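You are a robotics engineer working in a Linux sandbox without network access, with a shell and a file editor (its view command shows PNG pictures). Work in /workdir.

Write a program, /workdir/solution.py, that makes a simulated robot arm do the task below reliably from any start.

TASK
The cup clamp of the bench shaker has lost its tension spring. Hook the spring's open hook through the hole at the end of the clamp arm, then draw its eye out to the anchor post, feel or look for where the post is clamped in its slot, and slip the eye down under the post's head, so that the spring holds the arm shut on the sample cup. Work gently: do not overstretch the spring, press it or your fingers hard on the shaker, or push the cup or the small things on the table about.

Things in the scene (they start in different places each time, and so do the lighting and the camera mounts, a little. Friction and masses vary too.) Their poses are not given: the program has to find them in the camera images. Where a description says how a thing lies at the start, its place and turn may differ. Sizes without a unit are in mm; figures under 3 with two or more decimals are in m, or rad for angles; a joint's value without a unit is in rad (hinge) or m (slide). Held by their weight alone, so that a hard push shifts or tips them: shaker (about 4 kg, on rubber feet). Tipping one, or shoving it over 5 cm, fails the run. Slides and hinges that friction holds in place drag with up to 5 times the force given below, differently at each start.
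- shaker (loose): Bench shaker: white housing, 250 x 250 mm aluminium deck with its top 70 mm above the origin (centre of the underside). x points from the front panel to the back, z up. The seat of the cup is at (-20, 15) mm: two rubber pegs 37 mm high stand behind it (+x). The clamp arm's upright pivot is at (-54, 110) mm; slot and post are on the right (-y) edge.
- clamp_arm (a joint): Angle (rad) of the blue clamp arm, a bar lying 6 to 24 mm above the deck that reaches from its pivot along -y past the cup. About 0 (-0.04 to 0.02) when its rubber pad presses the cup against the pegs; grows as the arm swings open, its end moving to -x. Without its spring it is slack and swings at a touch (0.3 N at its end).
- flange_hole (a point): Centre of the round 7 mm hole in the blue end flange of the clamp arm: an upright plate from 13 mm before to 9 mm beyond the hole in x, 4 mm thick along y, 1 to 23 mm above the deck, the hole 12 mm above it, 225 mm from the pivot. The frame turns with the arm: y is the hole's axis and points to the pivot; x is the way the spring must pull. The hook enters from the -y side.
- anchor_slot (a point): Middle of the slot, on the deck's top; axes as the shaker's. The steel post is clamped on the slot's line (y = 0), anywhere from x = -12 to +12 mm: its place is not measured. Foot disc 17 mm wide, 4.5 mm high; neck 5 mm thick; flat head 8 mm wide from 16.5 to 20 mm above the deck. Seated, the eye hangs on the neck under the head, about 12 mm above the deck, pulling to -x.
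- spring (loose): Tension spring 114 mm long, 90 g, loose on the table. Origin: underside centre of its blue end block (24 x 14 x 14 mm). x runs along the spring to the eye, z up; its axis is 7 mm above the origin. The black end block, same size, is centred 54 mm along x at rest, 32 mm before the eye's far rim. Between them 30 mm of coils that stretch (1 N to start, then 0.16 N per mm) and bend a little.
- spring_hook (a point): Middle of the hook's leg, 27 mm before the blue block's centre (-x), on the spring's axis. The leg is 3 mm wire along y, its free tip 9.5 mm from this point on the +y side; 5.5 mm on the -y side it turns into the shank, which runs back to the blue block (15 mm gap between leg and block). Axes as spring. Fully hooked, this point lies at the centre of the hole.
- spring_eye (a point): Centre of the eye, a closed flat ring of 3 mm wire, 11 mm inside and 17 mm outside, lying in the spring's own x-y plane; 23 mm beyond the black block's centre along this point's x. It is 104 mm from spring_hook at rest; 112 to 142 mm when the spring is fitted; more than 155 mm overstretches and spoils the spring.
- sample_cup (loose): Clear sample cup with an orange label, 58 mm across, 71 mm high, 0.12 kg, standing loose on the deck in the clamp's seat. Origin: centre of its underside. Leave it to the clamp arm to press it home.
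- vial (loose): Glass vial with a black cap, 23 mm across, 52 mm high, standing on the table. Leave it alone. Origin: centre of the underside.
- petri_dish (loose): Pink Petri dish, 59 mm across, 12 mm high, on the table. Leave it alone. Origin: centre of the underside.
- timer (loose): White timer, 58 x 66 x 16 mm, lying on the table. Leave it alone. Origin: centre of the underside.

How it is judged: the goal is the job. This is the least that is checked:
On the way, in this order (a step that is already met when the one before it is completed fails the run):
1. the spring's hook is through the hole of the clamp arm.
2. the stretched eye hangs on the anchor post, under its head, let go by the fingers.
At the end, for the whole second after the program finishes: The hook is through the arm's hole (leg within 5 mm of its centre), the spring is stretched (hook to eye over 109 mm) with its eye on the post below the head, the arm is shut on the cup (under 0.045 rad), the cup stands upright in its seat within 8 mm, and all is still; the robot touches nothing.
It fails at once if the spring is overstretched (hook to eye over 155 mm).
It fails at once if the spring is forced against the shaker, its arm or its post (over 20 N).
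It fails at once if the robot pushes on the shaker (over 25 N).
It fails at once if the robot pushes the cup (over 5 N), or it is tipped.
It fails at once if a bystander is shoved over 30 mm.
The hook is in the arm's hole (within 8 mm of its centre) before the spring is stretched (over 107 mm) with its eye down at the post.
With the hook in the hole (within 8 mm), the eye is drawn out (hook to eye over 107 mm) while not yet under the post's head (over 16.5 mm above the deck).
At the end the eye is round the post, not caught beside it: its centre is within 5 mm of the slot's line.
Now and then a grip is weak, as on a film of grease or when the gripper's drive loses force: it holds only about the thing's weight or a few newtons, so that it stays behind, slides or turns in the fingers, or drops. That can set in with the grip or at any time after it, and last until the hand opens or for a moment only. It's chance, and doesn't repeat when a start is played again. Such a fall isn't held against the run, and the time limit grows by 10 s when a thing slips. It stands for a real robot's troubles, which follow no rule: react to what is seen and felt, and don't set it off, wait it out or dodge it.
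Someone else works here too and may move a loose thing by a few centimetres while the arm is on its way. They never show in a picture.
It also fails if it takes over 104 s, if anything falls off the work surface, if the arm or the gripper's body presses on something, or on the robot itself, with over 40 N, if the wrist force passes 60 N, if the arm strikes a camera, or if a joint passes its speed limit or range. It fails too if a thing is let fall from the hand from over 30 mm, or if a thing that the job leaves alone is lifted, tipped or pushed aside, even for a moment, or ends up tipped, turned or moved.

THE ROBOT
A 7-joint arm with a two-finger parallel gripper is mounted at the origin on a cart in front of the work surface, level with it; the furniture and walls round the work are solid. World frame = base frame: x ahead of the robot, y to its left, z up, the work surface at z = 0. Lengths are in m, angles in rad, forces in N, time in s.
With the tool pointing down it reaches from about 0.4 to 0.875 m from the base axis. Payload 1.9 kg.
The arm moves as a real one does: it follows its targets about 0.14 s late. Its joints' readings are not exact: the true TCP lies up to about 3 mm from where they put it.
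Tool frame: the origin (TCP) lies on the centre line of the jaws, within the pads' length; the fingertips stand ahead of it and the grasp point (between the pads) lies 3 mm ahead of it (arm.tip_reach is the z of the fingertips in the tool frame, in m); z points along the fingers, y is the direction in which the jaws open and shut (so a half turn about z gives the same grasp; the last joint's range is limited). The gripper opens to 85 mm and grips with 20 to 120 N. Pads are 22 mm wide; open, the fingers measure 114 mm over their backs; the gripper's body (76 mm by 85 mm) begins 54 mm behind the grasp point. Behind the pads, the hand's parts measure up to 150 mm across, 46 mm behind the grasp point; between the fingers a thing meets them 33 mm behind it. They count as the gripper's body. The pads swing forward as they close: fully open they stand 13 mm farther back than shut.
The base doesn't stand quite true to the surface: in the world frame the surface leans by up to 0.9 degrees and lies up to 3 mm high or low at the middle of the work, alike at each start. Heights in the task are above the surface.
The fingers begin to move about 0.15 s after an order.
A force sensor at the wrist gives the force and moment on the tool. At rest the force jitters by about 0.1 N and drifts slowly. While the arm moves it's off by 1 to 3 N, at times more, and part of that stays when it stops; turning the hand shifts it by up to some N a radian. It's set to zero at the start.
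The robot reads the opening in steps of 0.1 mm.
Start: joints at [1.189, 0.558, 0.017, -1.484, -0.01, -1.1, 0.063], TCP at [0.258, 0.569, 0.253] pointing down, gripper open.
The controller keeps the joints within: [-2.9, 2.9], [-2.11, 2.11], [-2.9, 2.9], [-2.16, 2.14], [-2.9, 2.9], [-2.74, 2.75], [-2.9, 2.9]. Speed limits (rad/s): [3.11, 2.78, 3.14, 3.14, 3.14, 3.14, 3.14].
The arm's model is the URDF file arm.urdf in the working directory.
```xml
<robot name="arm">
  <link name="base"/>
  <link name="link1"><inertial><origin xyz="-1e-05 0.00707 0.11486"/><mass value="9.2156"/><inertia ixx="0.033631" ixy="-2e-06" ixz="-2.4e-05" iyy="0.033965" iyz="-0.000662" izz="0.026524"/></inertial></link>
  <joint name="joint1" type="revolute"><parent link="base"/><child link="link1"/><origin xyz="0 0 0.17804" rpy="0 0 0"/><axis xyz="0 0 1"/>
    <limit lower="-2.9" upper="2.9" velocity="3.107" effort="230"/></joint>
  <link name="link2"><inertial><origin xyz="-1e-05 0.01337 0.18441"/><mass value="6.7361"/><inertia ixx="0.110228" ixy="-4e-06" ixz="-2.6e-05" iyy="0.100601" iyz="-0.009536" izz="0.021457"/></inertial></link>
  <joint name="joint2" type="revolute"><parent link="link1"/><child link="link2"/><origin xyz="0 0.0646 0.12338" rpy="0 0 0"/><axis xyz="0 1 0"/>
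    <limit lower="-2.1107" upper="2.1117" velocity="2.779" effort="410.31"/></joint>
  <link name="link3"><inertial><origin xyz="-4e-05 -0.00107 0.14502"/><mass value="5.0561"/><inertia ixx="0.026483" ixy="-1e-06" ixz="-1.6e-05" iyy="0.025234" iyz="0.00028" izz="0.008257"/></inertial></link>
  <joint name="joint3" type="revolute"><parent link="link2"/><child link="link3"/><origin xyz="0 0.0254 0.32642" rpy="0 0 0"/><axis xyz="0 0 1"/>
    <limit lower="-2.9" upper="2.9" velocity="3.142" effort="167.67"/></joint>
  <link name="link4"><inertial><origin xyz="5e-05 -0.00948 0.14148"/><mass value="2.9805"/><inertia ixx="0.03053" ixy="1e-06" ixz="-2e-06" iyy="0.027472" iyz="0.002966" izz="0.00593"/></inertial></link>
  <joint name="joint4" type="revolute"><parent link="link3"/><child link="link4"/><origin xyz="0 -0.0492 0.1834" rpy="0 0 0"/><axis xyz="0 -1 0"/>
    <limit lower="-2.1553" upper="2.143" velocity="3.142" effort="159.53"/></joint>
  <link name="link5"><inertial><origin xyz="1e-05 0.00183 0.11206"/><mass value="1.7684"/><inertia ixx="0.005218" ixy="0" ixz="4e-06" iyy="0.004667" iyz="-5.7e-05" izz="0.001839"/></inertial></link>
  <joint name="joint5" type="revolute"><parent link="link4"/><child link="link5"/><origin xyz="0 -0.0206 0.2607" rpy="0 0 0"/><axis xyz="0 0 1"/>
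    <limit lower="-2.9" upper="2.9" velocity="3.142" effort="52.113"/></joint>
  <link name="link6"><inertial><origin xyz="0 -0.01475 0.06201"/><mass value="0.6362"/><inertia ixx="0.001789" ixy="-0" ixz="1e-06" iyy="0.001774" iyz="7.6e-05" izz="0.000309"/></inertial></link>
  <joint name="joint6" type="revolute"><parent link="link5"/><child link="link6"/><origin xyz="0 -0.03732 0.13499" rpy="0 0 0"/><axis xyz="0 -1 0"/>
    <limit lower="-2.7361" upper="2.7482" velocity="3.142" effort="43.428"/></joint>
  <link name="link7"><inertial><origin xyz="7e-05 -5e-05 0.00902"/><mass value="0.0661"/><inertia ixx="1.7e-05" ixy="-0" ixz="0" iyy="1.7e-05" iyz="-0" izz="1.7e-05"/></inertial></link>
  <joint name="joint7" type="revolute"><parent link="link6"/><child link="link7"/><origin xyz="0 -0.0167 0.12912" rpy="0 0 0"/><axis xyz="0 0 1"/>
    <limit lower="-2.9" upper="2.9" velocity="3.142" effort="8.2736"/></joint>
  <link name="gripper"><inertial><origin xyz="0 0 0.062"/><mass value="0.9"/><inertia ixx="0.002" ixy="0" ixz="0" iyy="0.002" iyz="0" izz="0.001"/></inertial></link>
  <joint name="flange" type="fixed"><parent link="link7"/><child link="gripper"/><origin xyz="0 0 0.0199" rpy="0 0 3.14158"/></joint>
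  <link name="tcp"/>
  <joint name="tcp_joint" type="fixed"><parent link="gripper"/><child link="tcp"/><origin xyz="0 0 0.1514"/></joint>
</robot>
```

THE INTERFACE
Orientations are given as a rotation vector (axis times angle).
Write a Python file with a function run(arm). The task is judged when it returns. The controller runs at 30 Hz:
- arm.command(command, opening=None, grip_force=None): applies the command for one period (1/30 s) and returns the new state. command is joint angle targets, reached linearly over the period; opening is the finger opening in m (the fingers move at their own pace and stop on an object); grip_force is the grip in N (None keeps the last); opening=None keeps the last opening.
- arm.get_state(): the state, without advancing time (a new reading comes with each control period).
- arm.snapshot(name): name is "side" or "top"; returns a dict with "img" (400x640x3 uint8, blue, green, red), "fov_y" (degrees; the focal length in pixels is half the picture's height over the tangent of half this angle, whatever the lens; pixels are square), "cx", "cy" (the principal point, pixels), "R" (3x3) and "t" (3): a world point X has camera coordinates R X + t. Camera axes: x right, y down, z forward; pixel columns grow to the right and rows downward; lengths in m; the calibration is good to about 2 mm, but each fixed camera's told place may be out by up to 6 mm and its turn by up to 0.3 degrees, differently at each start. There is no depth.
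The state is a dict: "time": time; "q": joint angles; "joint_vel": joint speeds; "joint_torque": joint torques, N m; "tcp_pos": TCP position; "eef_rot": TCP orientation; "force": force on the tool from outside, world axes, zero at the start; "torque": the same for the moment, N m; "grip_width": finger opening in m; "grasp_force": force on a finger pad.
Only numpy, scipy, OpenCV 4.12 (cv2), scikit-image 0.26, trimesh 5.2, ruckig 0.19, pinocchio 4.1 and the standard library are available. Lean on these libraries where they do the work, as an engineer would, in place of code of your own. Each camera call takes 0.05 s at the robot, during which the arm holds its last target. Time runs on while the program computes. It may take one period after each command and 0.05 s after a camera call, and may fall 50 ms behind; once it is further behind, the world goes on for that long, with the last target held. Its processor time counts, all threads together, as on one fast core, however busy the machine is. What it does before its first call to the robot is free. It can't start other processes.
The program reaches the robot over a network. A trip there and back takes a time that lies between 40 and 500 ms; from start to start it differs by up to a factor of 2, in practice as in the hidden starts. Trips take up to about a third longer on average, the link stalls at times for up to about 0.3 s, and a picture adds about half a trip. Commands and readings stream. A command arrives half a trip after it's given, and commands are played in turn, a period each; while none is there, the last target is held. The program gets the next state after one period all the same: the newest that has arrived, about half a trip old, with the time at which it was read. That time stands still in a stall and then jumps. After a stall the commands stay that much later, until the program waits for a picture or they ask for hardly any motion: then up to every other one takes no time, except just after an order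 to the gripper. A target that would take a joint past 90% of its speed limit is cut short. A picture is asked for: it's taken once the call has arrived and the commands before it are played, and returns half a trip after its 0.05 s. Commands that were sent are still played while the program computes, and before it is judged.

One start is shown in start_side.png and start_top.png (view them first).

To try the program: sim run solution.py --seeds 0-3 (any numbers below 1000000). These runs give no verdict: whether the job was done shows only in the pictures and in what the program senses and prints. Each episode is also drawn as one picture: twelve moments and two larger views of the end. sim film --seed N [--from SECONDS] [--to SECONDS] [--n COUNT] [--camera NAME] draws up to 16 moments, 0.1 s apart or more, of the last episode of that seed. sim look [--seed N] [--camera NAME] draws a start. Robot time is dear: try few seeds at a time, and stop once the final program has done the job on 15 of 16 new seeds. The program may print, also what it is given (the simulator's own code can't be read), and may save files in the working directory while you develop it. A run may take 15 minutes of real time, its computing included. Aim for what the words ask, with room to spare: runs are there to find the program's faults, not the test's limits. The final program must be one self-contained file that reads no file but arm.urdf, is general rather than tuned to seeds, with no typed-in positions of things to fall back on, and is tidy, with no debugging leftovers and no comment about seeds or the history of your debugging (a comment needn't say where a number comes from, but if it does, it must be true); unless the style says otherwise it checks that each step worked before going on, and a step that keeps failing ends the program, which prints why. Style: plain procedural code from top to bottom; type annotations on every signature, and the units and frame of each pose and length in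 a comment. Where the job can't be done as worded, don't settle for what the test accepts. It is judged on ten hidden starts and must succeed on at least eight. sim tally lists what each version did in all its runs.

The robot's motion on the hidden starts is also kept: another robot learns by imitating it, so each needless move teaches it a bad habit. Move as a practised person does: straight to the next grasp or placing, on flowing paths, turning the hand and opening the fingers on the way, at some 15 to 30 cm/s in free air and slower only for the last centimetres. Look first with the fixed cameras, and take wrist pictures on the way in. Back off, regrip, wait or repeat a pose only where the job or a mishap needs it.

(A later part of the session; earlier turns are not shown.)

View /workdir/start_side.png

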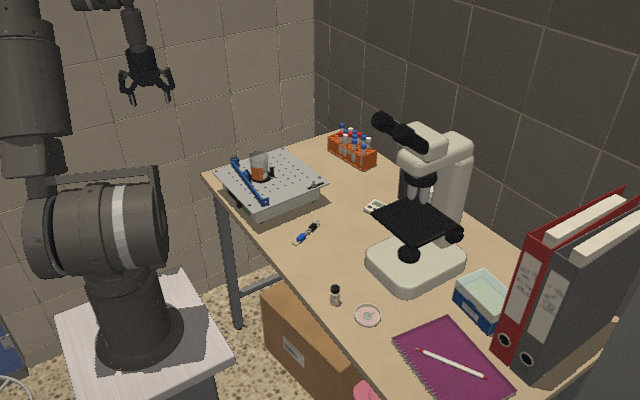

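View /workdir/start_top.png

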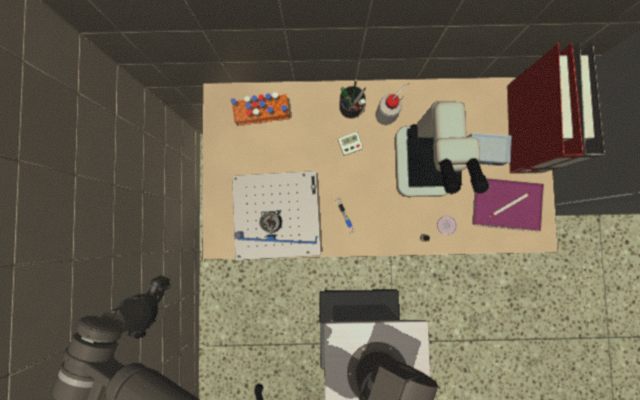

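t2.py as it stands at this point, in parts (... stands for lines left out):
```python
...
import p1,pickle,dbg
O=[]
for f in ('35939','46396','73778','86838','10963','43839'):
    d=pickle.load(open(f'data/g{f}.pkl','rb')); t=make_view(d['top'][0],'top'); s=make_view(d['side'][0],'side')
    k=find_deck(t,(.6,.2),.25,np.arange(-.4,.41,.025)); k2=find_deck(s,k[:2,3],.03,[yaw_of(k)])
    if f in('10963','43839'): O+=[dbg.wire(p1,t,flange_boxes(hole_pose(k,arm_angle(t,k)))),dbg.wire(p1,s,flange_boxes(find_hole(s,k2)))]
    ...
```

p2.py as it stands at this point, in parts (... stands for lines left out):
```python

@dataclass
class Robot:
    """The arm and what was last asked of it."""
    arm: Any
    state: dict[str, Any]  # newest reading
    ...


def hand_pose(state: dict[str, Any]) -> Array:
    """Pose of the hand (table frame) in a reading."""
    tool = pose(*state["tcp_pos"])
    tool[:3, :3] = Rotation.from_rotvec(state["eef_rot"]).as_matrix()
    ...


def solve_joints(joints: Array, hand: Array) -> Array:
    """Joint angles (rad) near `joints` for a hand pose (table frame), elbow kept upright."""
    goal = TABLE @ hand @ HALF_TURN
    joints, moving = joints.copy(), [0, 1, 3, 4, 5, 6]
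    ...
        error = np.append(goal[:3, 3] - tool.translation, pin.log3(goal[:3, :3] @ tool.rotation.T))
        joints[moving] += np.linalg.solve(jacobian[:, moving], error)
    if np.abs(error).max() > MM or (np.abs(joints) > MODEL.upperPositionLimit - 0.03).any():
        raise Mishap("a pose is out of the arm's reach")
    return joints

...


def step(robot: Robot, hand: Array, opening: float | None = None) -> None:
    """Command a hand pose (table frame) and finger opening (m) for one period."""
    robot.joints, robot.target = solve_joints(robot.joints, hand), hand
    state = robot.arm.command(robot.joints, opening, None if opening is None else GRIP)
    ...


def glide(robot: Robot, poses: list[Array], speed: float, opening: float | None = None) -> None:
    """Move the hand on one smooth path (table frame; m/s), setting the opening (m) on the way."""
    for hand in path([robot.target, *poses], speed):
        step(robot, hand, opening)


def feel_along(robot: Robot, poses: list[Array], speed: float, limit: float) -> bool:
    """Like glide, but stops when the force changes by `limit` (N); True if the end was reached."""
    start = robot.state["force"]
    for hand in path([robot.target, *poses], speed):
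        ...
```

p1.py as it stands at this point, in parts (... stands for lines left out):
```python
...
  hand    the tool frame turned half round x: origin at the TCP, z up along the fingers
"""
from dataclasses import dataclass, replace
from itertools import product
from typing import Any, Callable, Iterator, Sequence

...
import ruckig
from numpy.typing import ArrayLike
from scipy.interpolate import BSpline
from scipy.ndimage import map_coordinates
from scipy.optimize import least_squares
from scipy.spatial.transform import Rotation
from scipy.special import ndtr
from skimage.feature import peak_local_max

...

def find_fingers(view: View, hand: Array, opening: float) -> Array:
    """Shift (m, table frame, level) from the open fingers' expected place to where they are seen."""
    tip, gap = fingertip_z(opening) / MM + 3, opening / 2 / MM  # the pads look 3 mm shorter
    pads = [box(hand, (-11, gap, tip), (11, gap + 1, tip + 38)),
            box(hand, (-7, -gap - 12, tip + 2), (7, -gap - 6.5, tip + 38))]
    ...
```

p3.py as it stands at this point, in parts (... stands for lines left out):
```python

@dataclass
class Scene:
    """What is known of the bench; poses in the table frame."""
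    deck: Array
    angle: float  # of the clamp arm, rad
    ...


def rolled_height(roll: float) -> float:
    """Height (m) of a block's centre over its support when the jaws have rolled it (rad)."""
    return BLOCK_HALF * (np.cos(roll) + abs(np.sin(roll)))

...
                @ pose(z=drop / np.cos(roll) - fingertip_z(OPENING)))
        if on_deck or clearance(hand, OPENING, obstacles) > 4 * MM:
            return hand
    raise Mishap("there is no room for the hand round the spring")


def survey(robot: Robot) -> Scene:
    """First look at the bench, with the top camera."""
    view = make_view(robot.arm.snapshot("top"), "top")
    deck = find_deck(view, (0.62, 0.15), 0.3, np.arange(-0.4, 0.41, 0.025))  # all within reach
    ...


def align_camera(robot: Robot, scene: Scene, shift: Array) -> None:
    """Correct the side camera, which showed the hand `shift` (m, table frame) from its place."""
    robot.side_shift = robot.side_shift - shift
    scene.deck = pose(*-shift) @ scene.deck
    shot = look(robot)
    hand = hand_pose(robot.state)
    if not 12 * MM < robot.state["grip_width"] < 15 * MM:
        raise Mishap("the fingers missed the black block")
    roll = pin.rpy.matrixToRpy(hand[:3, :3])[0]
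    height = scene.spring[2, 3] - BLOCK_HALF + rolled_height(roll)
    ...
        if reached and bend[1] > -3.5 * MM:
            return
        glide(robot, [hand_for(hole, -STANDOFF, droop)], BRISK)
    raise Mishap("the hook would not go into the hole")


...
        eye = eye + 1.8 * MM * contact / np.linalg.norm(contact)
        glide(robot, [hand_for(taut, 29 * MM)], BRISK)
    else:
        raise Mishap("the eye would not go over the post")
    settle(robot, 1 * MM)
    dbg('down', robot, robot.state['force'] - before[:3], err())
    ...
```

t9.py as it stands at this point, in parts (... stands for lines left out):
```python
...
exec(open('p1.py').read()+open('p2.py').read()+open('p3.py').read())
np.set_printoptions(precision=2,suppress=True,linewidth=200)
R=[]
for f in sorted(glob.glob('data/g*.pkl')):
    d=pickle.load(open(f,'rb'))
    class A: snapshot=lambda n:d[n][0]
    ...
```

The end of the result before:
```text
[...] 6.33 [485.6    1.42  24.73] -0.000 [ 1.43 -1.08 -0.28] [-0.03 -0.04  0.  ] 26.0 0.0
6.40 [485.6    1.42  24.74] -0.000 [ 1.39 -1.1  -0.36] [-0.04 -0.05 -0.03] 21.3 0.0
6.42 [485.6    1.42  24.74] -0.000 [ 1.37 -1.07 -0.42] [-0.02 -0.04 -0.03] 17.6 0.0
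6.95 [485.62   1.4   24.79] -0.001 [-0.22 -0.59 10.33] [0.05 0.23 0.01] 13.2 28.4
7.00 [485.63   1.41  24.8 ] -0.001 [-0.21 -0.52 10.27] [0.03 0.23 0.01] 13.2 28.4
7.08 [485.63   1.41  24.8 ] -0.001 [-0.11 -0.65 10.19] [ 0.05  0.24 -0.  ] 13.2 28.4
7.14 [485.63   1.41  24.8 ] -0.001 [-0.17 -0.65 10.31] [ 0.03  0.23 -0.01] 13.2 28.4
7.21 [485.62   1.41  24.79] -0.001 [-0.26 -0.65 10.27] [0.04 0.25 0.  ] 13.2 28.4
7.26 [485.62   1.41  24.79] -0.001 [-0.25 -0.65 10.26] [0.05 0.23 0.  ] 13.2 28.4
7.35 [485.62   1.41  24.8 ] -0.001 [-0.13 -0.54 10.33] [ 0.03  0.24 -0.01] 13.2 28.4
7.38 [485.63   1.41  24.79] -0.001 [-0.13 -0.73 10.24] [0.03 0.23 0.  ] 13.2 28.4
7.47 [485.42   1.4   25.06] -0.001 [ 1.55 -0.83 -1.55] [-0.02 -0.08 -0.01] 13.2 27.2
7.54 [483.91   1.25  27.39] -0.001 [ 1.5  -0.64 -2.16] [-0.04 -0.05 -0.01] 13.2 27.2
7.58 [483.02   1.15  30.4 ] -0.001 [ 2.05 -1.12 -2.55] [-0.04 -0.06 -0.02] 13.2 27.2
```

```bash
cd /workdir; export OMP_NUM_THREADS=1 OPENBLAS_NUM_THREADS=1
cat > t12.py <<'E'
import pickle,glob,dbg,sys
exec(open('p1.py').read()+open('p2.py').read())
S=sys.modules[__name__]; O=[]
for f in ('73461','13938'):
    d=pickle.load(open(f'data/g{f}.pkl','rb')); t=make_view(d['top'][0],'top'); s=make_view(d['side'][0],'side')
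    k=find_deck(t,(.6,.2),.25,np.arange(-.4,.41,.025)); k2=find_deck(s,k[:2,3],.03,[yaw_of(k)])
    O.append(dbg.wire(S,s,[box(k2,(-125,-125,-4),(125,125,0)),box(k2,(-105,-105,-62),(105,105,-12))],7,4))
dbg.tile('a.png',O,2)
E
python t12.py
cat > t13.py <<'E'
import pickle,glob,dbg,sys
exec(open('p1.py').read()+open('p2.py').read()+open('p3.py').read())
np.set_printoptions(precision=2,suppress=True,linewidth=200)
def refine(view,hand,w,start,dz=3):
    tip,gap=fingertip_z(w)/MM+dz,w/2/MM
    def model(o):
        F=pose(*start)@pose(*o)@hand
        far=[box(F,(-7.3,gap+6.5,tip+2.5),(7.3,gap+12.5,tip+40)),box(F,(-11,gap,tip),(11,gap+6.5,tip+37.5))]
        near=[box(F,(-11,-gap-6.5,tip),(11,-gap,tip+37.5)),box(F,(-7.3,-gap-12.5,tip+2.5),(7.3,-gap-6.5,tip+45)),box(F,(-13,-gap-28,tip+40),(13,gap+10,tip+80))]
        return far+near,[box(F,(-11,-gap-10,tip),(11,-gap,tip+26)),box(F,(-11,gap,tip),(11,gap+6,tip+26))]
    return start+np.append(fit(view,model,2,BRIGHTNESS)[0],0)
for f in sorted(glob.glob('data/r[2-9]_*')):
    L=[e for e in pickle.load(open(f,'rb')) if e[0]=='s']
    if len(L)<3 or not 12e-3<L[2][3]['grip_width']<15e-3: continue
    v=make_view(L[1][1],'side'); H=hand_pose(L[1][3]); w=L[1][3]['grip_width']; a=find_fingers(v,H,w); b=refine(v,H,w,a)
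    H2=hand_pose(L[2][3]); v2=make_view(L[2][1],'side'); B=H2@pose(BLUE_X,0,-H2[2,3]+.007); c=find_blue_block(make_view(L[2][1],'side',-a),B)+a
    print(f,'yaw %.2f roll %.2f'%(yaw_of(H),pin.rpy.matrixToRpy(H[:3,:3])[0]),a*1e3,(c-a)@H2[:3,:3]*1e3,(c-b)@H2[:3,:3]*1e3)
E
python t13.py
```

View /workdir/a.png

```text
data/r2_11795.pkl yaw 0.04 roll -0.00 [-1.33  0.99  0.  ] [ 0.46 -0.35 -0.  ] [-0.26 -1.11 -0.  ]
data/r2_50297.pkl yaw -0.42 roll -0.22 [ 5.67 -3.97 -0.  ] [ 0.05 -1.98 -0.67] [ 0.53 -1.34 -0.45]
data/r2_63934.pkl yaw -0.16 roll -0.25 [ 5.97 -0.53 -0.  ] [-0.22 -3.93 -0.1 ] [ 0.08 -4.06 -0.11]
data/r2_64438.pkl yaw -0.09 roll 0.00 [11.01 12.94 -0.  ] [-0.29 -4.41 -0.  ] [ 0.81 -3.03 -0.  ]
```

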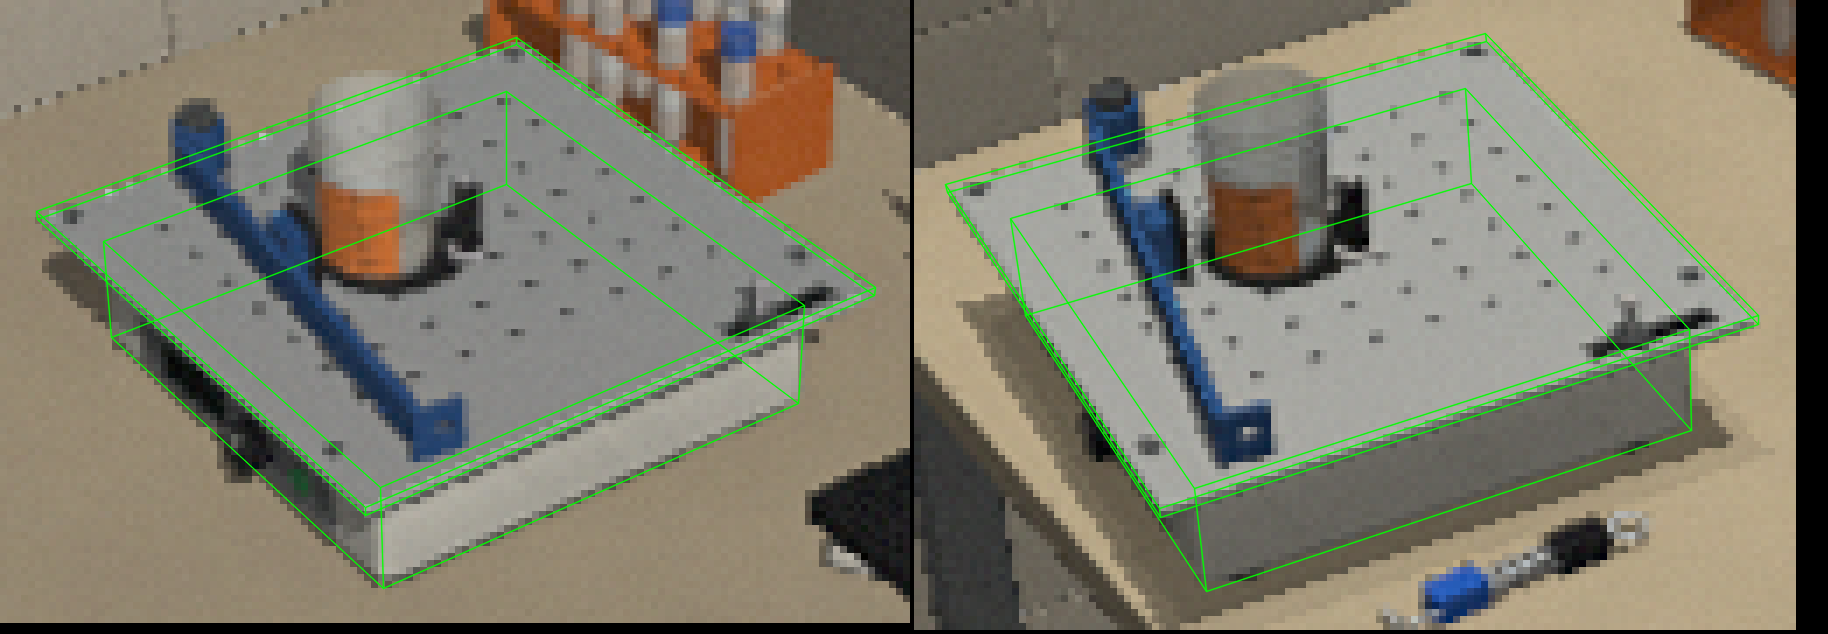

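```bash
cd /workdir; export OMP_NUM_THREADS=1 OPENBLAS_NUM_THREADS=1
sed -i 's/fingertip_z(opening) \/ MM + 3, opening \/ 2 \/ MM  # the pads look 3 mm shorter/fingertip_z(opening) \/ MM + 5, opening \/ 2 \/ MM  # their dark faces end 5 mm short/' p1.py
cat > p2.py <<'E'


# ---------------------------------------------------------------- moving

MODEL = pin.buildModelFromUrdf("arm.urdf")
MODEL_DATA = MODEL.createData()
TCP = MODEL.getFrameId("tcp")
HALF_TURN = pose(roll=np.pi)  # between the tool frame and the hand frame
TURN_RADIUS = 0.15  # m of path that a radian of turning counts for
FAST, BRISK, GENTLE, SLOW, CREEP = 0.28, 0.10, 0.04, 0.015, 0.003  # m/s
OPENING = 26 * MM  # round the black block
GRIP = 25.0  # N


@dataclass
class Robot:
    """The arm and what was last asked of it."""
    arm: Any
    state: dict[str, Any]  # newest reading
    joints: Array  # last joint targets, rad
    target: Array  # last target pose of the hand, table frame
    side_shift: Array  # correction to the side camera's told place; m, table frame
    stale: int = 0  # periods since the last new reading


def hand_at(joints: Array) -> Array:
    """Pose of the hand (table frame) for joint angles (rad)."""
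    pin.framesForwardKinematics(MODEL, MODEL_DATA, joints)
    return np.linalg.inv(TABLE) @ MODEL_DATA.oMf[TCP].homogeneous @ HALF_TURN


def hand_pose(state: dict[str, Any]) -> Array:
    """Pose of the hand (table frame) in a reading."""
    return hand_at(state["q"])


def solve_joints(joints: Array, hand: Array) -> Array:
    """Joint angles (rad) near `joints` for a hand pose (table frame), elbow kept upright."""
    goal = TABLE @ hand @ HALF_TURN
    joints, moving = joints.copy(), [0, 1, 3, 4, 5, 6]
    joints[2] *= 0.9
    for _ in range(4):
        jacobian = pin.computeFrameJacobian(MODEL, MODEL_DATA, joints, TCP, pin.LOCAL_WORLD_ALIGNED)
        tool = pin.updateFramePlacement(MODEL, MODEL_DATA, TCP)
        error = np.append(goal[:3, 3] - tool.translation, pin.log3(goal[:3, :3] @ tool.rotation.T))
        joints[moving] += np.linalg.solve(jacobian[:, moving], error)
    if np.abs(error).max() > MM or (np.abs(joints) > MODEL.upperPositionLimit - 0.03).any():
        raise Mishap("a pose is out of the arm's reach")
    return joints


def nod(joints: Array, drop: float) -> Array:
    """Hand pose (table frame) `drop` (m) lower than at `joints`, by the shoulder joint alone."""
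    jacobian = pin.computeFrameJacobian(MODEL, MODEL_DATA, joints, TCP, pin.LOCAL_WORLD_ALIGNED)
    return hand_at(joints - np.eye(7)[1] * drop / jacobian[2, 1])


def curve(poses: list[Array]) -> BSpline:
    """Spline over 0..1 from the first pose to the last, rounding off those between.

    Its values are x, y, z (m), yaw, pitch and roll (rad), in the poses' frame.
    """
    points = np.array([[*p[:3, 3], *pin.rpy.matrixToRpy(p[:3, :3])[::-1]] for p in poses])
    degree = min(len(poses) - 1, 2)
    return BSpline(np.pad(np.linspace(0, 1, len(poses) - degree + 1), degree, "edge"), points, degree)


def path(poses: list[Array], speed: float) -> Iterator[Array]:
    """Poses along the curve, one a period, from rest to rest at up to `speed` (m/s)."""
    spline, along = curve(poses), np.linspace(0, 1, 200)
    strides = np.diff(spline(along), axis=0) * np.repeat((1, TURN_RADIUS), 3)
    lengths = np.append(0, np.cumsum(np.linalg.norm(strides, axis=1) + 1e-9))
    limits, profile = ruckig.InputParameter(1), ruckig.Trajectory(1)
    limits.current_position, limits.target_position = [0], [lengths[-1]]
    limits.max_velocity, limits.max_acceleration = [speed], [0.05 + 2 * speed]
    limits.max_jerk = [0.5 + 8 * speed]
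    ruckig.Ruckig(1).calculate(limits, profile)
    for time in np.arange(PERIOD, profile.duration + PERIOD, PERIOD):
        done = profile.at_time(min(time, profile.duration))[0][0]
        yield pose(*spline(np.interp(done, lengths, along)))


def step(robot: Robot, hand: Array, opening: float | None = None) -> None:
    """Command a hand pose (table frame) and finger opening (m) for one period."""
    robot.joints, robot.target = solve_joints(robot.joints, hand), hand
    state = robot.arm.command(robot.joints, opening, None if opening is None else GRIP)
    robot.stale = robot.stale + 1 if state["time"] == robot.state["time"] else 0
    robot.state = state


def glide(robot: Robot, poses: list[Array], speed: float, opening: float | None = None) -> None:
    """Move the hand on one smooth path (table frame; m/s), setting the opening (m) on the way."""
    for hand in path([robot.target, *poses], speed):
        step(robot, hand, opening)


def holding(robot: Robot) -> bool:
    """Whether the fingers are shut on something as wide as a block."""
    return 11.5 * MM < robot.state["grip_width"] < 15.5 * MM


def carry(robot: Robot, poses: list[Array], speed: float) -> None:
    """Glide with the spring in the hand (table frame; m/s); slows to a halt if it is lost."""
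    route = path([robot.target, *poses], speed)
    for hand in route:
        step(robot, hand)
        if not holding(robot):
            glide_on = list(islice(route, 4))
            for hand in map(curve([robot.target, *glide_on, *glide_on[-1:]]), BRAKING) if glide_on else ():
                step(robot, pose(*hand))
            raise Mishap("the spring slipped out of the fingers")


def feel_along(robot: Robot, poses: list[Array], speed: float, limit: float) -> bool:
    """Like glide, but stops when the force changes by `limit` (N); True if the end was reached."""
    start = robot.state["force"]
    for hand in path([robot.target, *poses], speed):
        step(robot, hand)
        while robot.stale > 2:  # no feeling while the link stalls
            step(robot, hand)
        if np.linalg.norm(robot.state["force"] - start) > limit:
            return False
    return True


def settle(robot: Robot, tolerance: float) -> None:
    """Hold the target until the hand is within `tolerance` (m) of it or has stuck short of it."""
    for count in range(60):
        if np.linalg.norm(hand_pose(robot.state)[:3, 3] - robot.target[:3, 3]) < tolerance:
            return
        if count > 18 and not robot.stale and np.abs(robot.state["joint_vel"]).max() < 0.003:
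            return
        step(robot, robot.target)


def set_fingers(robot: Robot, opening: float) -> None:
    """Open or shut the fingers (m) and wait until they are there or grip something."""
    for _ in range(45):
        step(robot, robot.target, opening)
        gripping = opening == 0 and robot.state["grasp_force"] > 0.6 * GRIP
        if gripping or abs(robot.state["grip_width"] - opening) < 6 * MM:
            return


def look(robot: Robot) -> View:
    """A picture from the side camera; the robot's reading is brought up to date with it."""
    view = make_view(robot.arm.snapshot("side"), "side", robot.side_shift)
    robot.state = robot.arm.get_state()
    return view
E
python - <<'E'
s=open('p2.py').read()
a=s.index("            glide_on = list"); b=s.index('            raise Mishap("the spring slipped')
s=s[:a]+'''            braking = curve([hand, *islice(route, 4), hand][:-1] + [])
'''+s[b:]
s=s.replace('''            braking = curve([hand, *islice(route, 4), hand][:-1] + [])
''','''            ahead = [hand, *islice(route, 4)]
            for share in np.sin(np.linspace(0, np.pi / 2, 7)[1:]):
                step(robot, pose(*curve([hand, ahead[-1]])(share)))
''')
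open('p2.py','w').write(s)
s=open('p1.py').read()
s=s.replace("from itertools import product","from itertools import islice, product").replace("from scipy.spatial.transform import Rotation\n","")
s=s.replace("from scipy.ndimage import map_coordinates","from scipy.ndimage import gaussian_filter, map_coordinates")
open('p1.py','w').write(s)
E
cat > p3.py <<'E'


# ---------------------------------------------------------------- getting at the spring

@dataclass
class Scene:
    """What is known of the bench; poses in the table frame."""
    deck: Array
    angle: float  # of the clamp arm, rad
    post: Array  # foot of the post; m, deck frame
    microscope: list[Box]
    spring: Array  # where it last lay


def survey(robot: Robot) -> Scene:
    """First look at the bench, with the top camera."""
    view = make_view(robot.arm.snapshot("top"), "top")
    deck = find_deck(view, (0.62, 0.15), 0.3, np.arange(-0.4, 0.41, 0.025))  # the arm's reach
    spring = find_spring(view, deck)
    return Scene(deck, arm_angle(view, deck), SLOT + (find_post(view, deck), 0, 0),
                 find_microscope(view, spring[:3, 3]), spring)


def refresh(scene: Scene, view: View) -> None:
    """Find the shaker and the loose spring again: either may have been moved."""
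    yaws = yaw_of(scene.deck) + np.arange(-0.2, 0.21, 0.025)
    scene.deck = find_deck(view, scene.deck[:2, 3], 0.06, yaws)
    scene.spring = find_spring(view, scene.deck)


def align_camera(robot: Robot, scene: Scene, view: View, shift: Array) -> View:
    """Correct the side camera, which showed the hand `shift` (m, table frame) from its place."""
    robot.side_shift = robot.side_shift - shift
    scene.deck = pose(*-shift) @ scene.deck
    return replace(view, camera=pose(*-shift) @ view.camera)


def on_deck(scene: Scene) -> bool:
    """Whether the spring lies on the shaker's deck."""
    return scene.spring[2, 3] > DECK_HEIGHT


def hooked(scene: Scene) -> bool:
    """Whether the spring lies with its hook in the hole."""
    x, y, _ = local(hole_pose(scene.deck, scene.angle), apply(scene.spring, (HOOK_X, 0, 0)))
    return on_deck(scene) and abs(x) < 7 * MM and abs(y) < 8 * MM


def hand_skin(opening: float) -> Array:
    """Points (m, hand frame) on the outside of the hand and wrist, for a finger opening (m)."""
    gap = opening / 2 / MM
    # Height above the fingertips, half width along the jaws and half thickness, in mm.
    outline = np.array([(0, gap + 12, 11), (25, gap + 14, 11), (40, gap + 26, 12), (46, gap + 32, 19),
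                        (55, gap + 35, 19), (70, gap / 2 + 49, 19), (74, gap / 2 + 51, 38), (95, 68, 38),
                        (108, 56, 38), (118, 43, 38), (270, 40, 40), (300, 45, 45), (370, 45, 45)])
    heights = np.arange(0, 370, 4.0)
    wide, thick = (np.interp(heights, outline[:, 0], outline[:, k]) for k in (1, 2))
    links, body = np.minimum(thick, 19), np.minimum(wide, 30)
    skin = [np.column_stack([side * x, end * y, heights]) for side, end in product((-1, 1), repeat=2)
            for x, y in ((links, wide), (thick, body), (thick, body / 3))]
    return np.vstack(skin) * MM + (0, 0, fingertip_z(opening))


def clearance(scene: Scene, route: list[Array], skin: Array) -> float:
    """Least gap (m) to the shaker and microscope of points (m, hand frame) taken along a route."""
    obstacles = [box(scene.deck, (-125, -125, -8), (125, 125, 0)),
                 box(scene.deck, (-105, -105, -70), (105, 105, 0)),
                 box(hole_pose(scene.deck, scene.angle), (-15, -2, -12), (11, 225, 12)),
                 box(scene.deck @ pose(*scene.post), (-6, -6, 0), (6, 6, 20)), *scene.microscope]
    points = np.vstack([apply(pose(*at), skin) for at in curve(route)(np.linspace(0, 1, 18))])
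    return min(np.sqrt((((np.abs(local(frame, points)) - size / 2).clip(0) ** 2) @ np.ones(3)).min())
               for frame, size in obstacles)


def rolled_height(roll: float) -> float:
    """Height (m) of a block's centre over its support when the jaws have rolled it (rad)."""
    return BLOCK_HALF * (np.cos(roll) + abs(np.sin(roll)))


def plan_grasp(scene: Scene, spring: Array) -> list[Array] | None:
    """Hand poses (table frame) from well above the black block down to the grasp, if there is room.

    Straight down with the hand upright is best. Next to an obstacle the hand comes in from the
    side, or leans a little. The spring must clear the deck on the way back up.
    """
    ends = np.array([(x, y, z) for x in (-83, -60, 0, 30) for y in (-8, 10) for z in (-25, -18, -11)]) * MM
    skin = np.vstack([hand_skin(OPENING), ends])
    for roll, side in product((0, -0.07, 0.07, -0.14, 0.14), np.array([0, -30, 30, -55, 55]) * MM):
        # The lower finger's outer corner stays 3 mm above what the spring lies on.
        tips = (OPENING / 2 + 6.5 * MM) * abs(np.sin(roll)) + 3 * MM - rolled_height(roll)
        grasp = spring @ pose(z=rolled_height(roll) - BLOCK_HALF, roll=roll) @ pose(z=tips - fingertip_z(OPENING))
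        route = [grasp @ pose(0, y, z * MM) for y, z in ((side, 100), (side, 45), (side / 2, 22), (0, 19), (0, 0))]
        if spring[2, 3] > DECK_HEIGHT or clearance(scene, route, skin) > 4 * MM:
            return route
    return None


def free_place(scene: Scene) -> tuple[Array, list[Array]]:
    """The nearest pose (table frame) beside the spring where it could be grasped, and that route."""
    for away in np.array([0, -15, 15, -30, 30, -45, 45, -60]) * MM:
        place = pose(*(away * scene.deck[:3, 1])) @ scene.spring
        route = plan_grasp(scene, place)
        if route:
            return place, route
    raise Mishap("there is no room for the hand near the spring")


def rake_out(robot: Robot, scene: Scene) -> None:
    """Sweep the black block away from the shaker with the edge of the shut fingers."""
    x, y, _ = local(scene.deck, scene.spring[:3, 3])
    skew = yaw_of(scene.spring) - yaw_of(scene.deck)
    behind = (BLOCK_HALF + 9 * MM * abs(np.sin(skew))) / max(abs(np.cos(skew)), 0.5) + 5 * MM
    for lean in np.arange(0.1, 0.6, 0.04):
        # The pads' lower corner passes the block's top edge and stops 4 mm above the table.
        corner = scene.deck @ pose(x, y + behind + 10 * MM * np.tan(lean), 4 * MM - DECK_HEIGHT)
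        start = corner @ pose(yaw=-np.pi / 2, pitch=lean) @ pose(-11 * MM, 0, -fingertip_z(0))
        route = [start @ pose(z=90 * MM), start @ pose(z=30 * MM), start]
        if clearance(scene, route, hand_skin(0)) > 3 * MM:
            break
    else:
        raise Mishap("the spring lies where the fingers cannot get behind it")
    dbg('rake', robot, 'D %.0f skew %.2f lean %.2f' % (-y*1e3-125, skew, lean))
    sweep = -(y + DECK_HALF + 72 * MM) * scene.deck[:3, 1]  # to 72 mm from the deck's edge
    glide(robot, [pose(z=40 * MM) @ robot.target, *route[:2]], FAST, 0.0)
    settle(robot, 2 * MM)
    if not feel_along(robot, [start], GENTLE, 6.0):
        glide(robot, route[:1], BRISK)
        raise Mishap("the fingers met something on their way behind the spring")
    settle(robot, 1.5 * MM)
    glide(robot, [pose(*sweep) @ start @ pose(z=1.5 * MM)], GENTLE)
    glide(robot, [pose(z=40 * MM) @ robot.target], BRISK)
    scene.spring = pose(*sweep) @ scene.spring


def reach_spring(robot: Robot, scene: Scene) -> list[Array]:
    """Hover over the spring and look again; returns the route (table frame) to grasp it by."""
    for _ in range(3):
        hover = free_place(scene)[1][1]
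        rise = max(robot.target[2, 3] - hover[2, 3], 0)
        glide(robot, [hover @ pose(z=rise), hover], FAST, OPENING)
        settle(robot, 2 * MM)
        view = look(robot)
        if not robot.side_shift.any():
            shift = find_fingers(view, hand_pose(robot.state), robot.state["grip_width"])
            view = align_camera(robot, scene, view, shift)
        refresh(scene, view)
        if on_deck(scene):
            scene.angle = arm_angle(view, scene.deck)
        route = plan_grasp(scene, scene.spring)
        if route:
            return route
        rake_out(robot, scene)
    raise Mishap("there is no room for the hand round the spring")


def pick_up(robot: Robot, scene: Scene, route: list[Array]) -> Array:
    """Go down the route and grasp the black block; returns the spring's pose in the hand frame."""
    glide(robot, route[1:], BRISK)
    settle(robot, 1 * MM)
    set_fingers(robot, 0.0)
    view = look(robot)
    hand = hand_pose(robot.state)
    roll = pin.rpy.matrixToRpy(hand[:3, :3])[0]
    height = scene.spring[2, 3] - BLOCK_HALF + rolled_height(roll)
    hold = pose(local(hand, scene.spring[:3, 3])[0], 0, (height - hand[2, 3]) / np.cos(roll))
    if not holding(robot):
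        raise Mishap("the fingers missed the black block")
    shift = find_blue_block(view, hand @ hold @ pose(BLUE_X))
    dbg('pick', robot, 'roll %.2f yaw %.2f side %.0f' % (roll, yaw_of(hand), local(route[-1],route[0][:3,3])[1]*1e3), 'blue', shift@hand[:3,:3]*1e3, '%.1f'%(robot.state['grip_width']*1e3), hooked(scene))
    if (np.abs(shift @ hand[:3, :2]) > (4 * MM, 8 * MM)).any():
        raise Mishap("the spring is not where it should be in the fingers")
    if not on_deck(scene):
        align_camera(robot, scene, view, shift)
    return hold


# ---------------------------------------------------------------- fitting the spring

BLUE_SAG, HOOK_SAG = 2.3 * MM, 4.2 * MM  # droop of the spring held level by its black block
STANDOFF = 20 * MM  # from the hole to the hook's middle before it goes in
HEAD_TOP = 20 * MM  # above the deck
HOOK_AT_REST = PIVOT + (0, -ARM_LENGTH - 0.5 * MM, 0)  # deck frame, the clamp arm about shut


def blue_shift(robot: Robot, view: View, hold: Array, droop: float = 0) -> Array:
    """Shift (m, table frame) of the held spring's blue block, the hook hanging `droop` (m) lower."""
    block = pose(BLUE_X, 0, -BLUE_SAG * (1 + droop / HOOK_SAG), pitch=(HOOK_SAG - BLUE_SAG) / (HOOK_X - BLUE_X))
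    return find_blue_block(view, hand_pose(robot.state) @ hold @ block)


def hook_in(robot: Robot, scene: Scene, hold: Array, route: list[Array]) -> None:
    """Carry the spring back up the route and to the clamp arm; pass its hook through the hole."""
    def hand_for(hole: Array, depth: float, droop: float) -> Array:
        return hole @ pose(-HOOK_X, depth, HOOK_SAG + droop) @ np.linalg.inv(hold)

    hole = hole_pose(scene.deck, scene.angle)
    carry(robot, [*(route[1:2] if on_deck(scene) else route[-2::-1]),
                  hand_for(hole, -STANDOFF - 25 * MM, 2 * MM), hand_for(hole, -STANDOFF, 0)], 0.2)
    for droop in np.array([0, 2, -2]) * MM:
        settle(robot, 0.7 * MM)
        view = look(robot)
        shift = blue_shift(robot, view, hold, droop)
        if np.linalg.norm(shift) > 4.5 * MM + 3 * abs(droop):
            raise Mishap("the spring has turned in the fingers")
        view = align_camera(robot, scene, view, shift)
        scene.deck = find_deck(view, scene.deck[:2, 3], 0.04, [yaw_of(scene.deck)])
        hole = find_hole(view, scene.deck)
        dbg('hover', robot, 'blue', shift*1e3, 'hole r %.1f'% (np.linalg.norm(local(scene.deck, hole[:3,3])-PIVOT)*1e3), 'angle', np.array([scene.angle, yaw_of(scene.deck)-yaw_of(hole)]))
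        scene.angle = yaw_of(scene.deck) - yaw_of(hole)
        went_in = feel_along(robot, [hand_for(hole, depth * MM, droop) for depth in (-16, -13, 0)], SLOW, 3.5)
        dbg('in', robot, went_in, robot.state['force'])
        if went_in:
            return
        carry(robot, [hand_for(hole, -STANDOFF - 3 * MM, droop)], GENTLE)
    raise Mishap("the hook would not go into the hole")


def hand_for_eye(scene: Scene, hold: Array, eye: ArrayLike) -> Array:
    """Hand pose (table frame) that has the eye at a point (m, deck frame), in line with the hook."""
    heading = np.arctan2(eye[1] - HOOK_AT_REST[1], eye[0] - HOOK_AT_REST[0])
    return scene.deck @ pose(*eye, yaw=heading) @ pose(-EYE_X) @ np.linalg.inv(hold)


def slack_pose(scene: Scene, hold: Array, height: float, aside: float = 0) -> Array:
    """Hand pose (table frame) with the hooked spring not yet stretched; eye place in m, deck frame."""
    return hand_for_eye(scene, hold, (HOOK_AT_REST[0] + EYE_X - HOOK_X, HOOK_AT_REST[1] + aside, height))


def lower_eye(robot: Robot, scene: Scene, hold: Array, aim: Array) -> tuple[Array, Array] | None:
    """Draw the eye out over `aim` (m, deck frame) and lower it round the post's neck.

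    Returns None if it went down. If it met the head, the hand is lifted again, and the eye's
    place (m) and the force on it (N) are returned, both in the deck frame.

    Under the spring's pull a joint that reverses sticks for some millimetres. So every joint
    runs one way in the draw, what it lags by is then added on, and the shoulder alone lowers
    the eye; its arc also takes the eye's far rim in under the head.
    """
    entry = solve_joints(robot.joints, hand_for_eye(scene, hold, aim + (0, 0, HEAD_TOP)))
    swing = solve_joints(robot.joints, slack_pose(scene, hold, HEAD_TOP))[0] - entry[0]  # rad
    aside = np.clip(7 * MM - 0.6 * swing, 0, 9 * MM)  # so that the base joint has a way to run
    slack = robot.state["force"]
    carry(robot, [slack_pose(scene, hold, 26 * MM, aside), nod(entry, -6.5 * MM)], GENTLE)
    settle(robot, 0.3 * MM)
    pull = (slack - robot.state["force"]) @ scene.deck[:3, 0]
    dbg('drawn', robot, 'post %.1f aside %.1f' % (scene.post[0]*1e3, aside*1e3), 'pull', (robot.state['force'] - slack) @ scene.deck[:3, :3], 'lag', (robot.joints - robot.state["q"])*1e3)
    if pull < 0.5 * (1 + 160 * (aim[0] - HOOK_AT_REST[0] - 115 * MM)) + 0.5:
        raise Mishap("the spring does not pull on the clamp arm")
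    entry += (robot.joints - robot.state["q"]).clip(-0.012, 0.012)
    carry(robot, [nod(entry, -3 * MM)], SLOW)
    before = robot.state["force"]
    err=lambda:(local(scene.deck, apply(hand_pose(robot.state)@hold,(EYE_X,0,0)))-scene.post)*1e3
    ok = feel_along(robot, [nod(entry, 1.5 * MM)], CREEP, 3.0); dbg('past', robot, ok, err(), (robot.state['force'] - before)@scene.deck[:3,:3])
    if ok and feel_along(robot, [nod(entry, 8 * MM)], 0.6 * SLOW, 5.0):
        settle(robot, 2 * MM)
        dbg('down', robot, err(), (robot.state['force'] - before)@scene.deck[:3,:3])
        if robot.state["force"][2] - before[2] < 5:
            return None
    eye = local(scene.deck, apply(hand_pose(robot.state) @ hold, (EYE_X, 0, 0)))
    force = (robot.state["force"] - before) @ scene.deck[:3, :3]
    carry(robot, [nod(entry, -12 * MM)], BRISK)
    return eye, force


def hang_eye(robot: Robot, scene: Scene, hold: Array) -> None:
    """Hang the eye on the post, feeling for the post if need be, and let go."""
    # Belief in how far the post is from where it was seen (m, deck frame). The side camera's
    # line of sight is the least sure direction.
    cell = 0.25 * MM
    errors = np.dstack(np.mgrid[-32:33, -32:33]) * cell
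    sight = local(scene.deck, scene.deck[:3, 3] + SIGHT)[:2]
    along = errors @ sight / np.linalg.norm(sight)
    belief = np.exp(-(along / (2.5 * MM)) ** 2 / 2 - ((errors ** 2).sum(2) - along ** 2) / (1.5 * MM) ** 2 / 2)
    for _ in range(4):
        best = errors.reshape(-1, 2)[gaussian_filter(belief, MM / cell).argmax()]
        touch = lower_eye(robot, scene, hold, scene.post + (*best, 0) + OFFSET)
        if touch is None:
            set_fingers(robot, OPENING)
            return
        eye, force = touch
        offset = errors - (eye - scene.post - OFFSET)[:2]
        distance = np.linalg.norm(offset, axis=2) + 1e-9
        belief *= np.where(distance < 1.6 * MM, 0.02, 1)
        sideways = force[:2] - (0.2 * force[2], 0.1 * force[2])  # less the drag of the arc
        if np.linalg.norm(sideways) > 0.7 * force[2]:  # the rim slid on the head's edge
            cosine = offset @ sideways / distance / np.linalg.norm(sideways)
            belief *= 0.02 + np.exp(4 * (cosine - 1)) * (distance < 3.5 * MM)
        carry(robot, [slack_pose(scene, hold, 30 * MM), slack_pose(scene, hold, 20 * MM)], BRISK)
        settle(robot, 1 * MM)
        slip = blue_shift(robot, look(robot), hold) @ scene.deck[:3, :3]
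        dbg('touch', robot, 'aim', best*1e3, force, 'slip', slip*1e3)
        if slip[0] < -3.5 * MM:
            raise Mishap("the spring has slid in the fingers")
    raise Mishap("the eye would not go over the post")


def check_fitted(robot: Robot, scene: Scene) -> None:
    """Lift the hand away and see that the spring spans from the shut arm to the post."""
    glide(robot, [robot.target @ pose(z=0.09)], 0.2)
    settle(robot, 5 * MM)
    view = look(robot)
    scene.angle = arm_angle(view, scene.deck)
    places = np.arange(10, 90) * MM  # along the spring, deck frame
    line = apply(scene.deck, [(x, SLOT[1], 13 * MM) for x in places])
    grey = np.convolve(sample(view, view.image.mean(2), line), np.ones(23), "valid")
    black = places[grey.argmin() + 11]
    blue = find_blue_block(view, hole_pose(scene.deck, scene.angle) @ pose(BLUE_X - HOOK_X + 2 * MM, 0, -2 * MM))
    dbg('final', robot, 'angle %.3f black %.1f' % (scene.angle, (black - scene.post[0])*1e3+26), blue*1e3)
    if abs(black - (scene.post[0] - EYE_X - 3 * MM)) > 7 * MM:
        raise Mishap("the eye did not stay on the post")
    if np.linalg.norm(blue) > 8 * MM or scene.angle > 0.045:
        raise Mishap("the spring does not hold the clamp arm shut")


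def put_down(robot: Robot, scene: Scene, hold: Array, route: list[Array], hooking: bool) -> None:
    """Lay the spring down, on the table if it was yet to be hooked, else on the deck."""
    if hooking and not on_deck(scene):
        # The hand sweeps forward as it sinks, so that a dangling spring lies down again.
        sweep = [route[0] @ pose(-75 * MM), route[0] @ pose(-10 * MM, 0, -25 * MM)]
        glide(robot, [*sweep, *route[1:-1], route[-1] @ pose(z=4 * MM)], BRISK)
    elif hooking:
        glide(robot, [robot.target @ pose(z=35 * MM), route[1], route[-1] @ pose(z=4 * MM)], BRISK)
    else:
        glide(robot, [slack_pose(scene, hold, 28 * MM), slack_pose(scene, hold, 10 * MM)], GENTLE)
    settle(robot, 2 * MM)


def fit_spring(robot: Robot, scene: Scene) -> None:
    """One try at the whole job, from wherever the spring lies. On a mishap it is laid down."""
    route = reach_spring(robot, scene)
    try:
        hold = pick_up(robot, scene, route)
    except Mishap:
        set_fingers(robot, OPENING)
        glide(robot, route[-2:0:-1], BRISK)
        raise
    hooking = not hooked(scene)
    try:
        if hooking:
            hook_in(robot, scene, hold, route)
            hooking = False
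        hang_eye(robot, scene, hold)
    except Mishap:
        if holding(robot):
            put_down(robot, scene, hold, route, hooking)
        set_fingers(robot, OPENING)
        low = robot.target[2, 3] < route[1][2, 3] and not on_deck(scene)
        glide(robot, route[2:0:-1] if low else [pose(z=50 * MM) @ robot.target], BRISK)
        raise
    check_fitted(robot, scene)


def run(arm: Any) -> None:
    """Fit the spring; after a mishap look again and go on from what is seen."""
    state = arm.get_state()
    robot = Robot(arm, state, state["q"].copy(), hand_pose(state), np.zeros(3))
    scene = None
    for _ in range(5):
        try:
            if scene is None:
                scene = survey(robot)
            else:
                settle(robot, 3 * MM)
                refresh(scene, look(robot))
            fit_spring(robot, scene)
            print("The spring is fitted.")
            return
        except Mishap as mishap:
            print(f"{robot.state['time']:.1f} s: {mishap}")
    print("Giving up: a step keeps failing.")


def dbg(tag, robot, *a): print('%5.1f' % robot.state['time'], tag, *a)
OFFSET=np.zeros(3); SIGHT=np.array([.6,.8,0])
E
cat > t9.py <<'E'
import pickle,glob,sys,time
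exec(open('p1.py').read()+open('p2.py').read()+open('p3.py').read())
np.set_printoptions(precision=2,suppress=True,linewidth=200)
class Stop(Exception): pass
def glide(*a): raise Stop
for f in sorted(glob.glob('data/g*.pkl')):
    d=pickle.load(open(f,'rb'))
    class A: snapshot=lambda n:d[n][0]
    r=Robot(A,{'time':0},None,np.eye(4),None); sc=survey(r); t1=time.process_time()
    p,g=free_place(sc); t2=time.process_time(); aw=np.linalg.norm(p[:3,3]-sc.spring[:3,3])*1e3
    print(f,sc.spring[:2,3]*1e3,'D %.0f'%(-local(sc.deck,sc.spring[:3,3])[1]*1e3-125),'away %.0f roll %.2f side %.0f t %.2f'%(aw,pin.rpy.matrixToRpy(g[0][:3,:3])[0],local(g[-1],g[0][:3,3])[1]*1e3,t2-t1))
    if aw:
        try: rake_out(r,sc)
        except Stop: pass
        except Mishap as e: print(e)
E
python t9.py
```

```text
data/g0.pkl [492.92   4.45] D 117 away 0 roll 0.00 side 0 t 0.00
data/g02200.pkl [514.17  54.1 ] D 163 away 0 roll 0.00 side 0 t 0.00
data/g1.pkl [579.97  26.54] D 151 away 0 roll 0.00 side 0 t 0.00
data/g10082.pkl [610.    19.29] D 197 away 0 roll 0.00 side 0 t 0.00
data/g10963.pkl [520.66  36.2 ] D 147 away 0 roll 0.00 side 0 t 0.00
data/g13938.pkl [504.18 116.7 ] D 22 away 30 roll 0.14 side 0 t 0.25
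  0.0 rake D 22 skew 0.07 lean 0.58
data/g2.pkl [616.26 -17.95] D 133 away 0 roll 0.00 side 30 t 0.01
data/g21132.pkl [594.55  86.81] D 44 away 15 roll 0.00 side 0 t 0.07
  0.0 rake D 44 skew 0.81 lean 0.30
data/g3.pkl [558.33 -37.83] D 289 away 0 roll -0.07 side 55 t 0.03
data/g35939.pkl [503.08 -28.03] D 198 away 0 roll 0.00 side 0 t 0.00
data/g37122.pkl [564.49  37.18] D 135 away 0 roll 0.00 side 0 t 0.00
data/g43839.pkl [547.38  64.84] D 93 away 0 roll 0.00 side 0 t 0.00
data/g46396.pkl [580.14  94.66] D 40 away 15 roll 0.14 side 0 t 0.12
  0.0 rake D 40 skew 0.31 lean 0.34
data/g47034.pkl [497.98   8.19] D 117 away 0 roll 0.00 side 0 t 0.00
data/g48364.pkl [501.   13.8] D 233 away 0 roll 0.00 side 0 t 0.00
data/g65805.pkl [589.48 -18.54] D 115 away 0 roll 0.00 side 30 t 0.01
data/g73461.pkl [521.64   8.33] D 76 away 0 roll 0.00 side 0 t 0.00
data/g73778.pkl [512.42 -23.29] D 277 away 0 roll 0.00 side 30 t 0.01
data/g76370.pkl [586.75  91.83] D 161 away 0 roll 0.00 side 0 t 0.00
data/g76818.pkl [537.9    5.07] D 145 away 0 roll 0.00 side 0 t 0.00
data/g83864.pkl [574.15  78.13] D 33 away 30 roll 0.00 side 0 t 0.21
the spring lies where the fingers cannot get behind it
data/g85429.pkl [538.79  29.18] D 67 away 0 roll 0.00 side 0 t 0.00
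data/g86838.pkl [603.55  34.84] D 67 away 0 roll 0.00 side 0 t 0.00
data/g89799.pkl [529.49  49.64] D 231 away 0 roll 0.00 side 0 t 0.00
```

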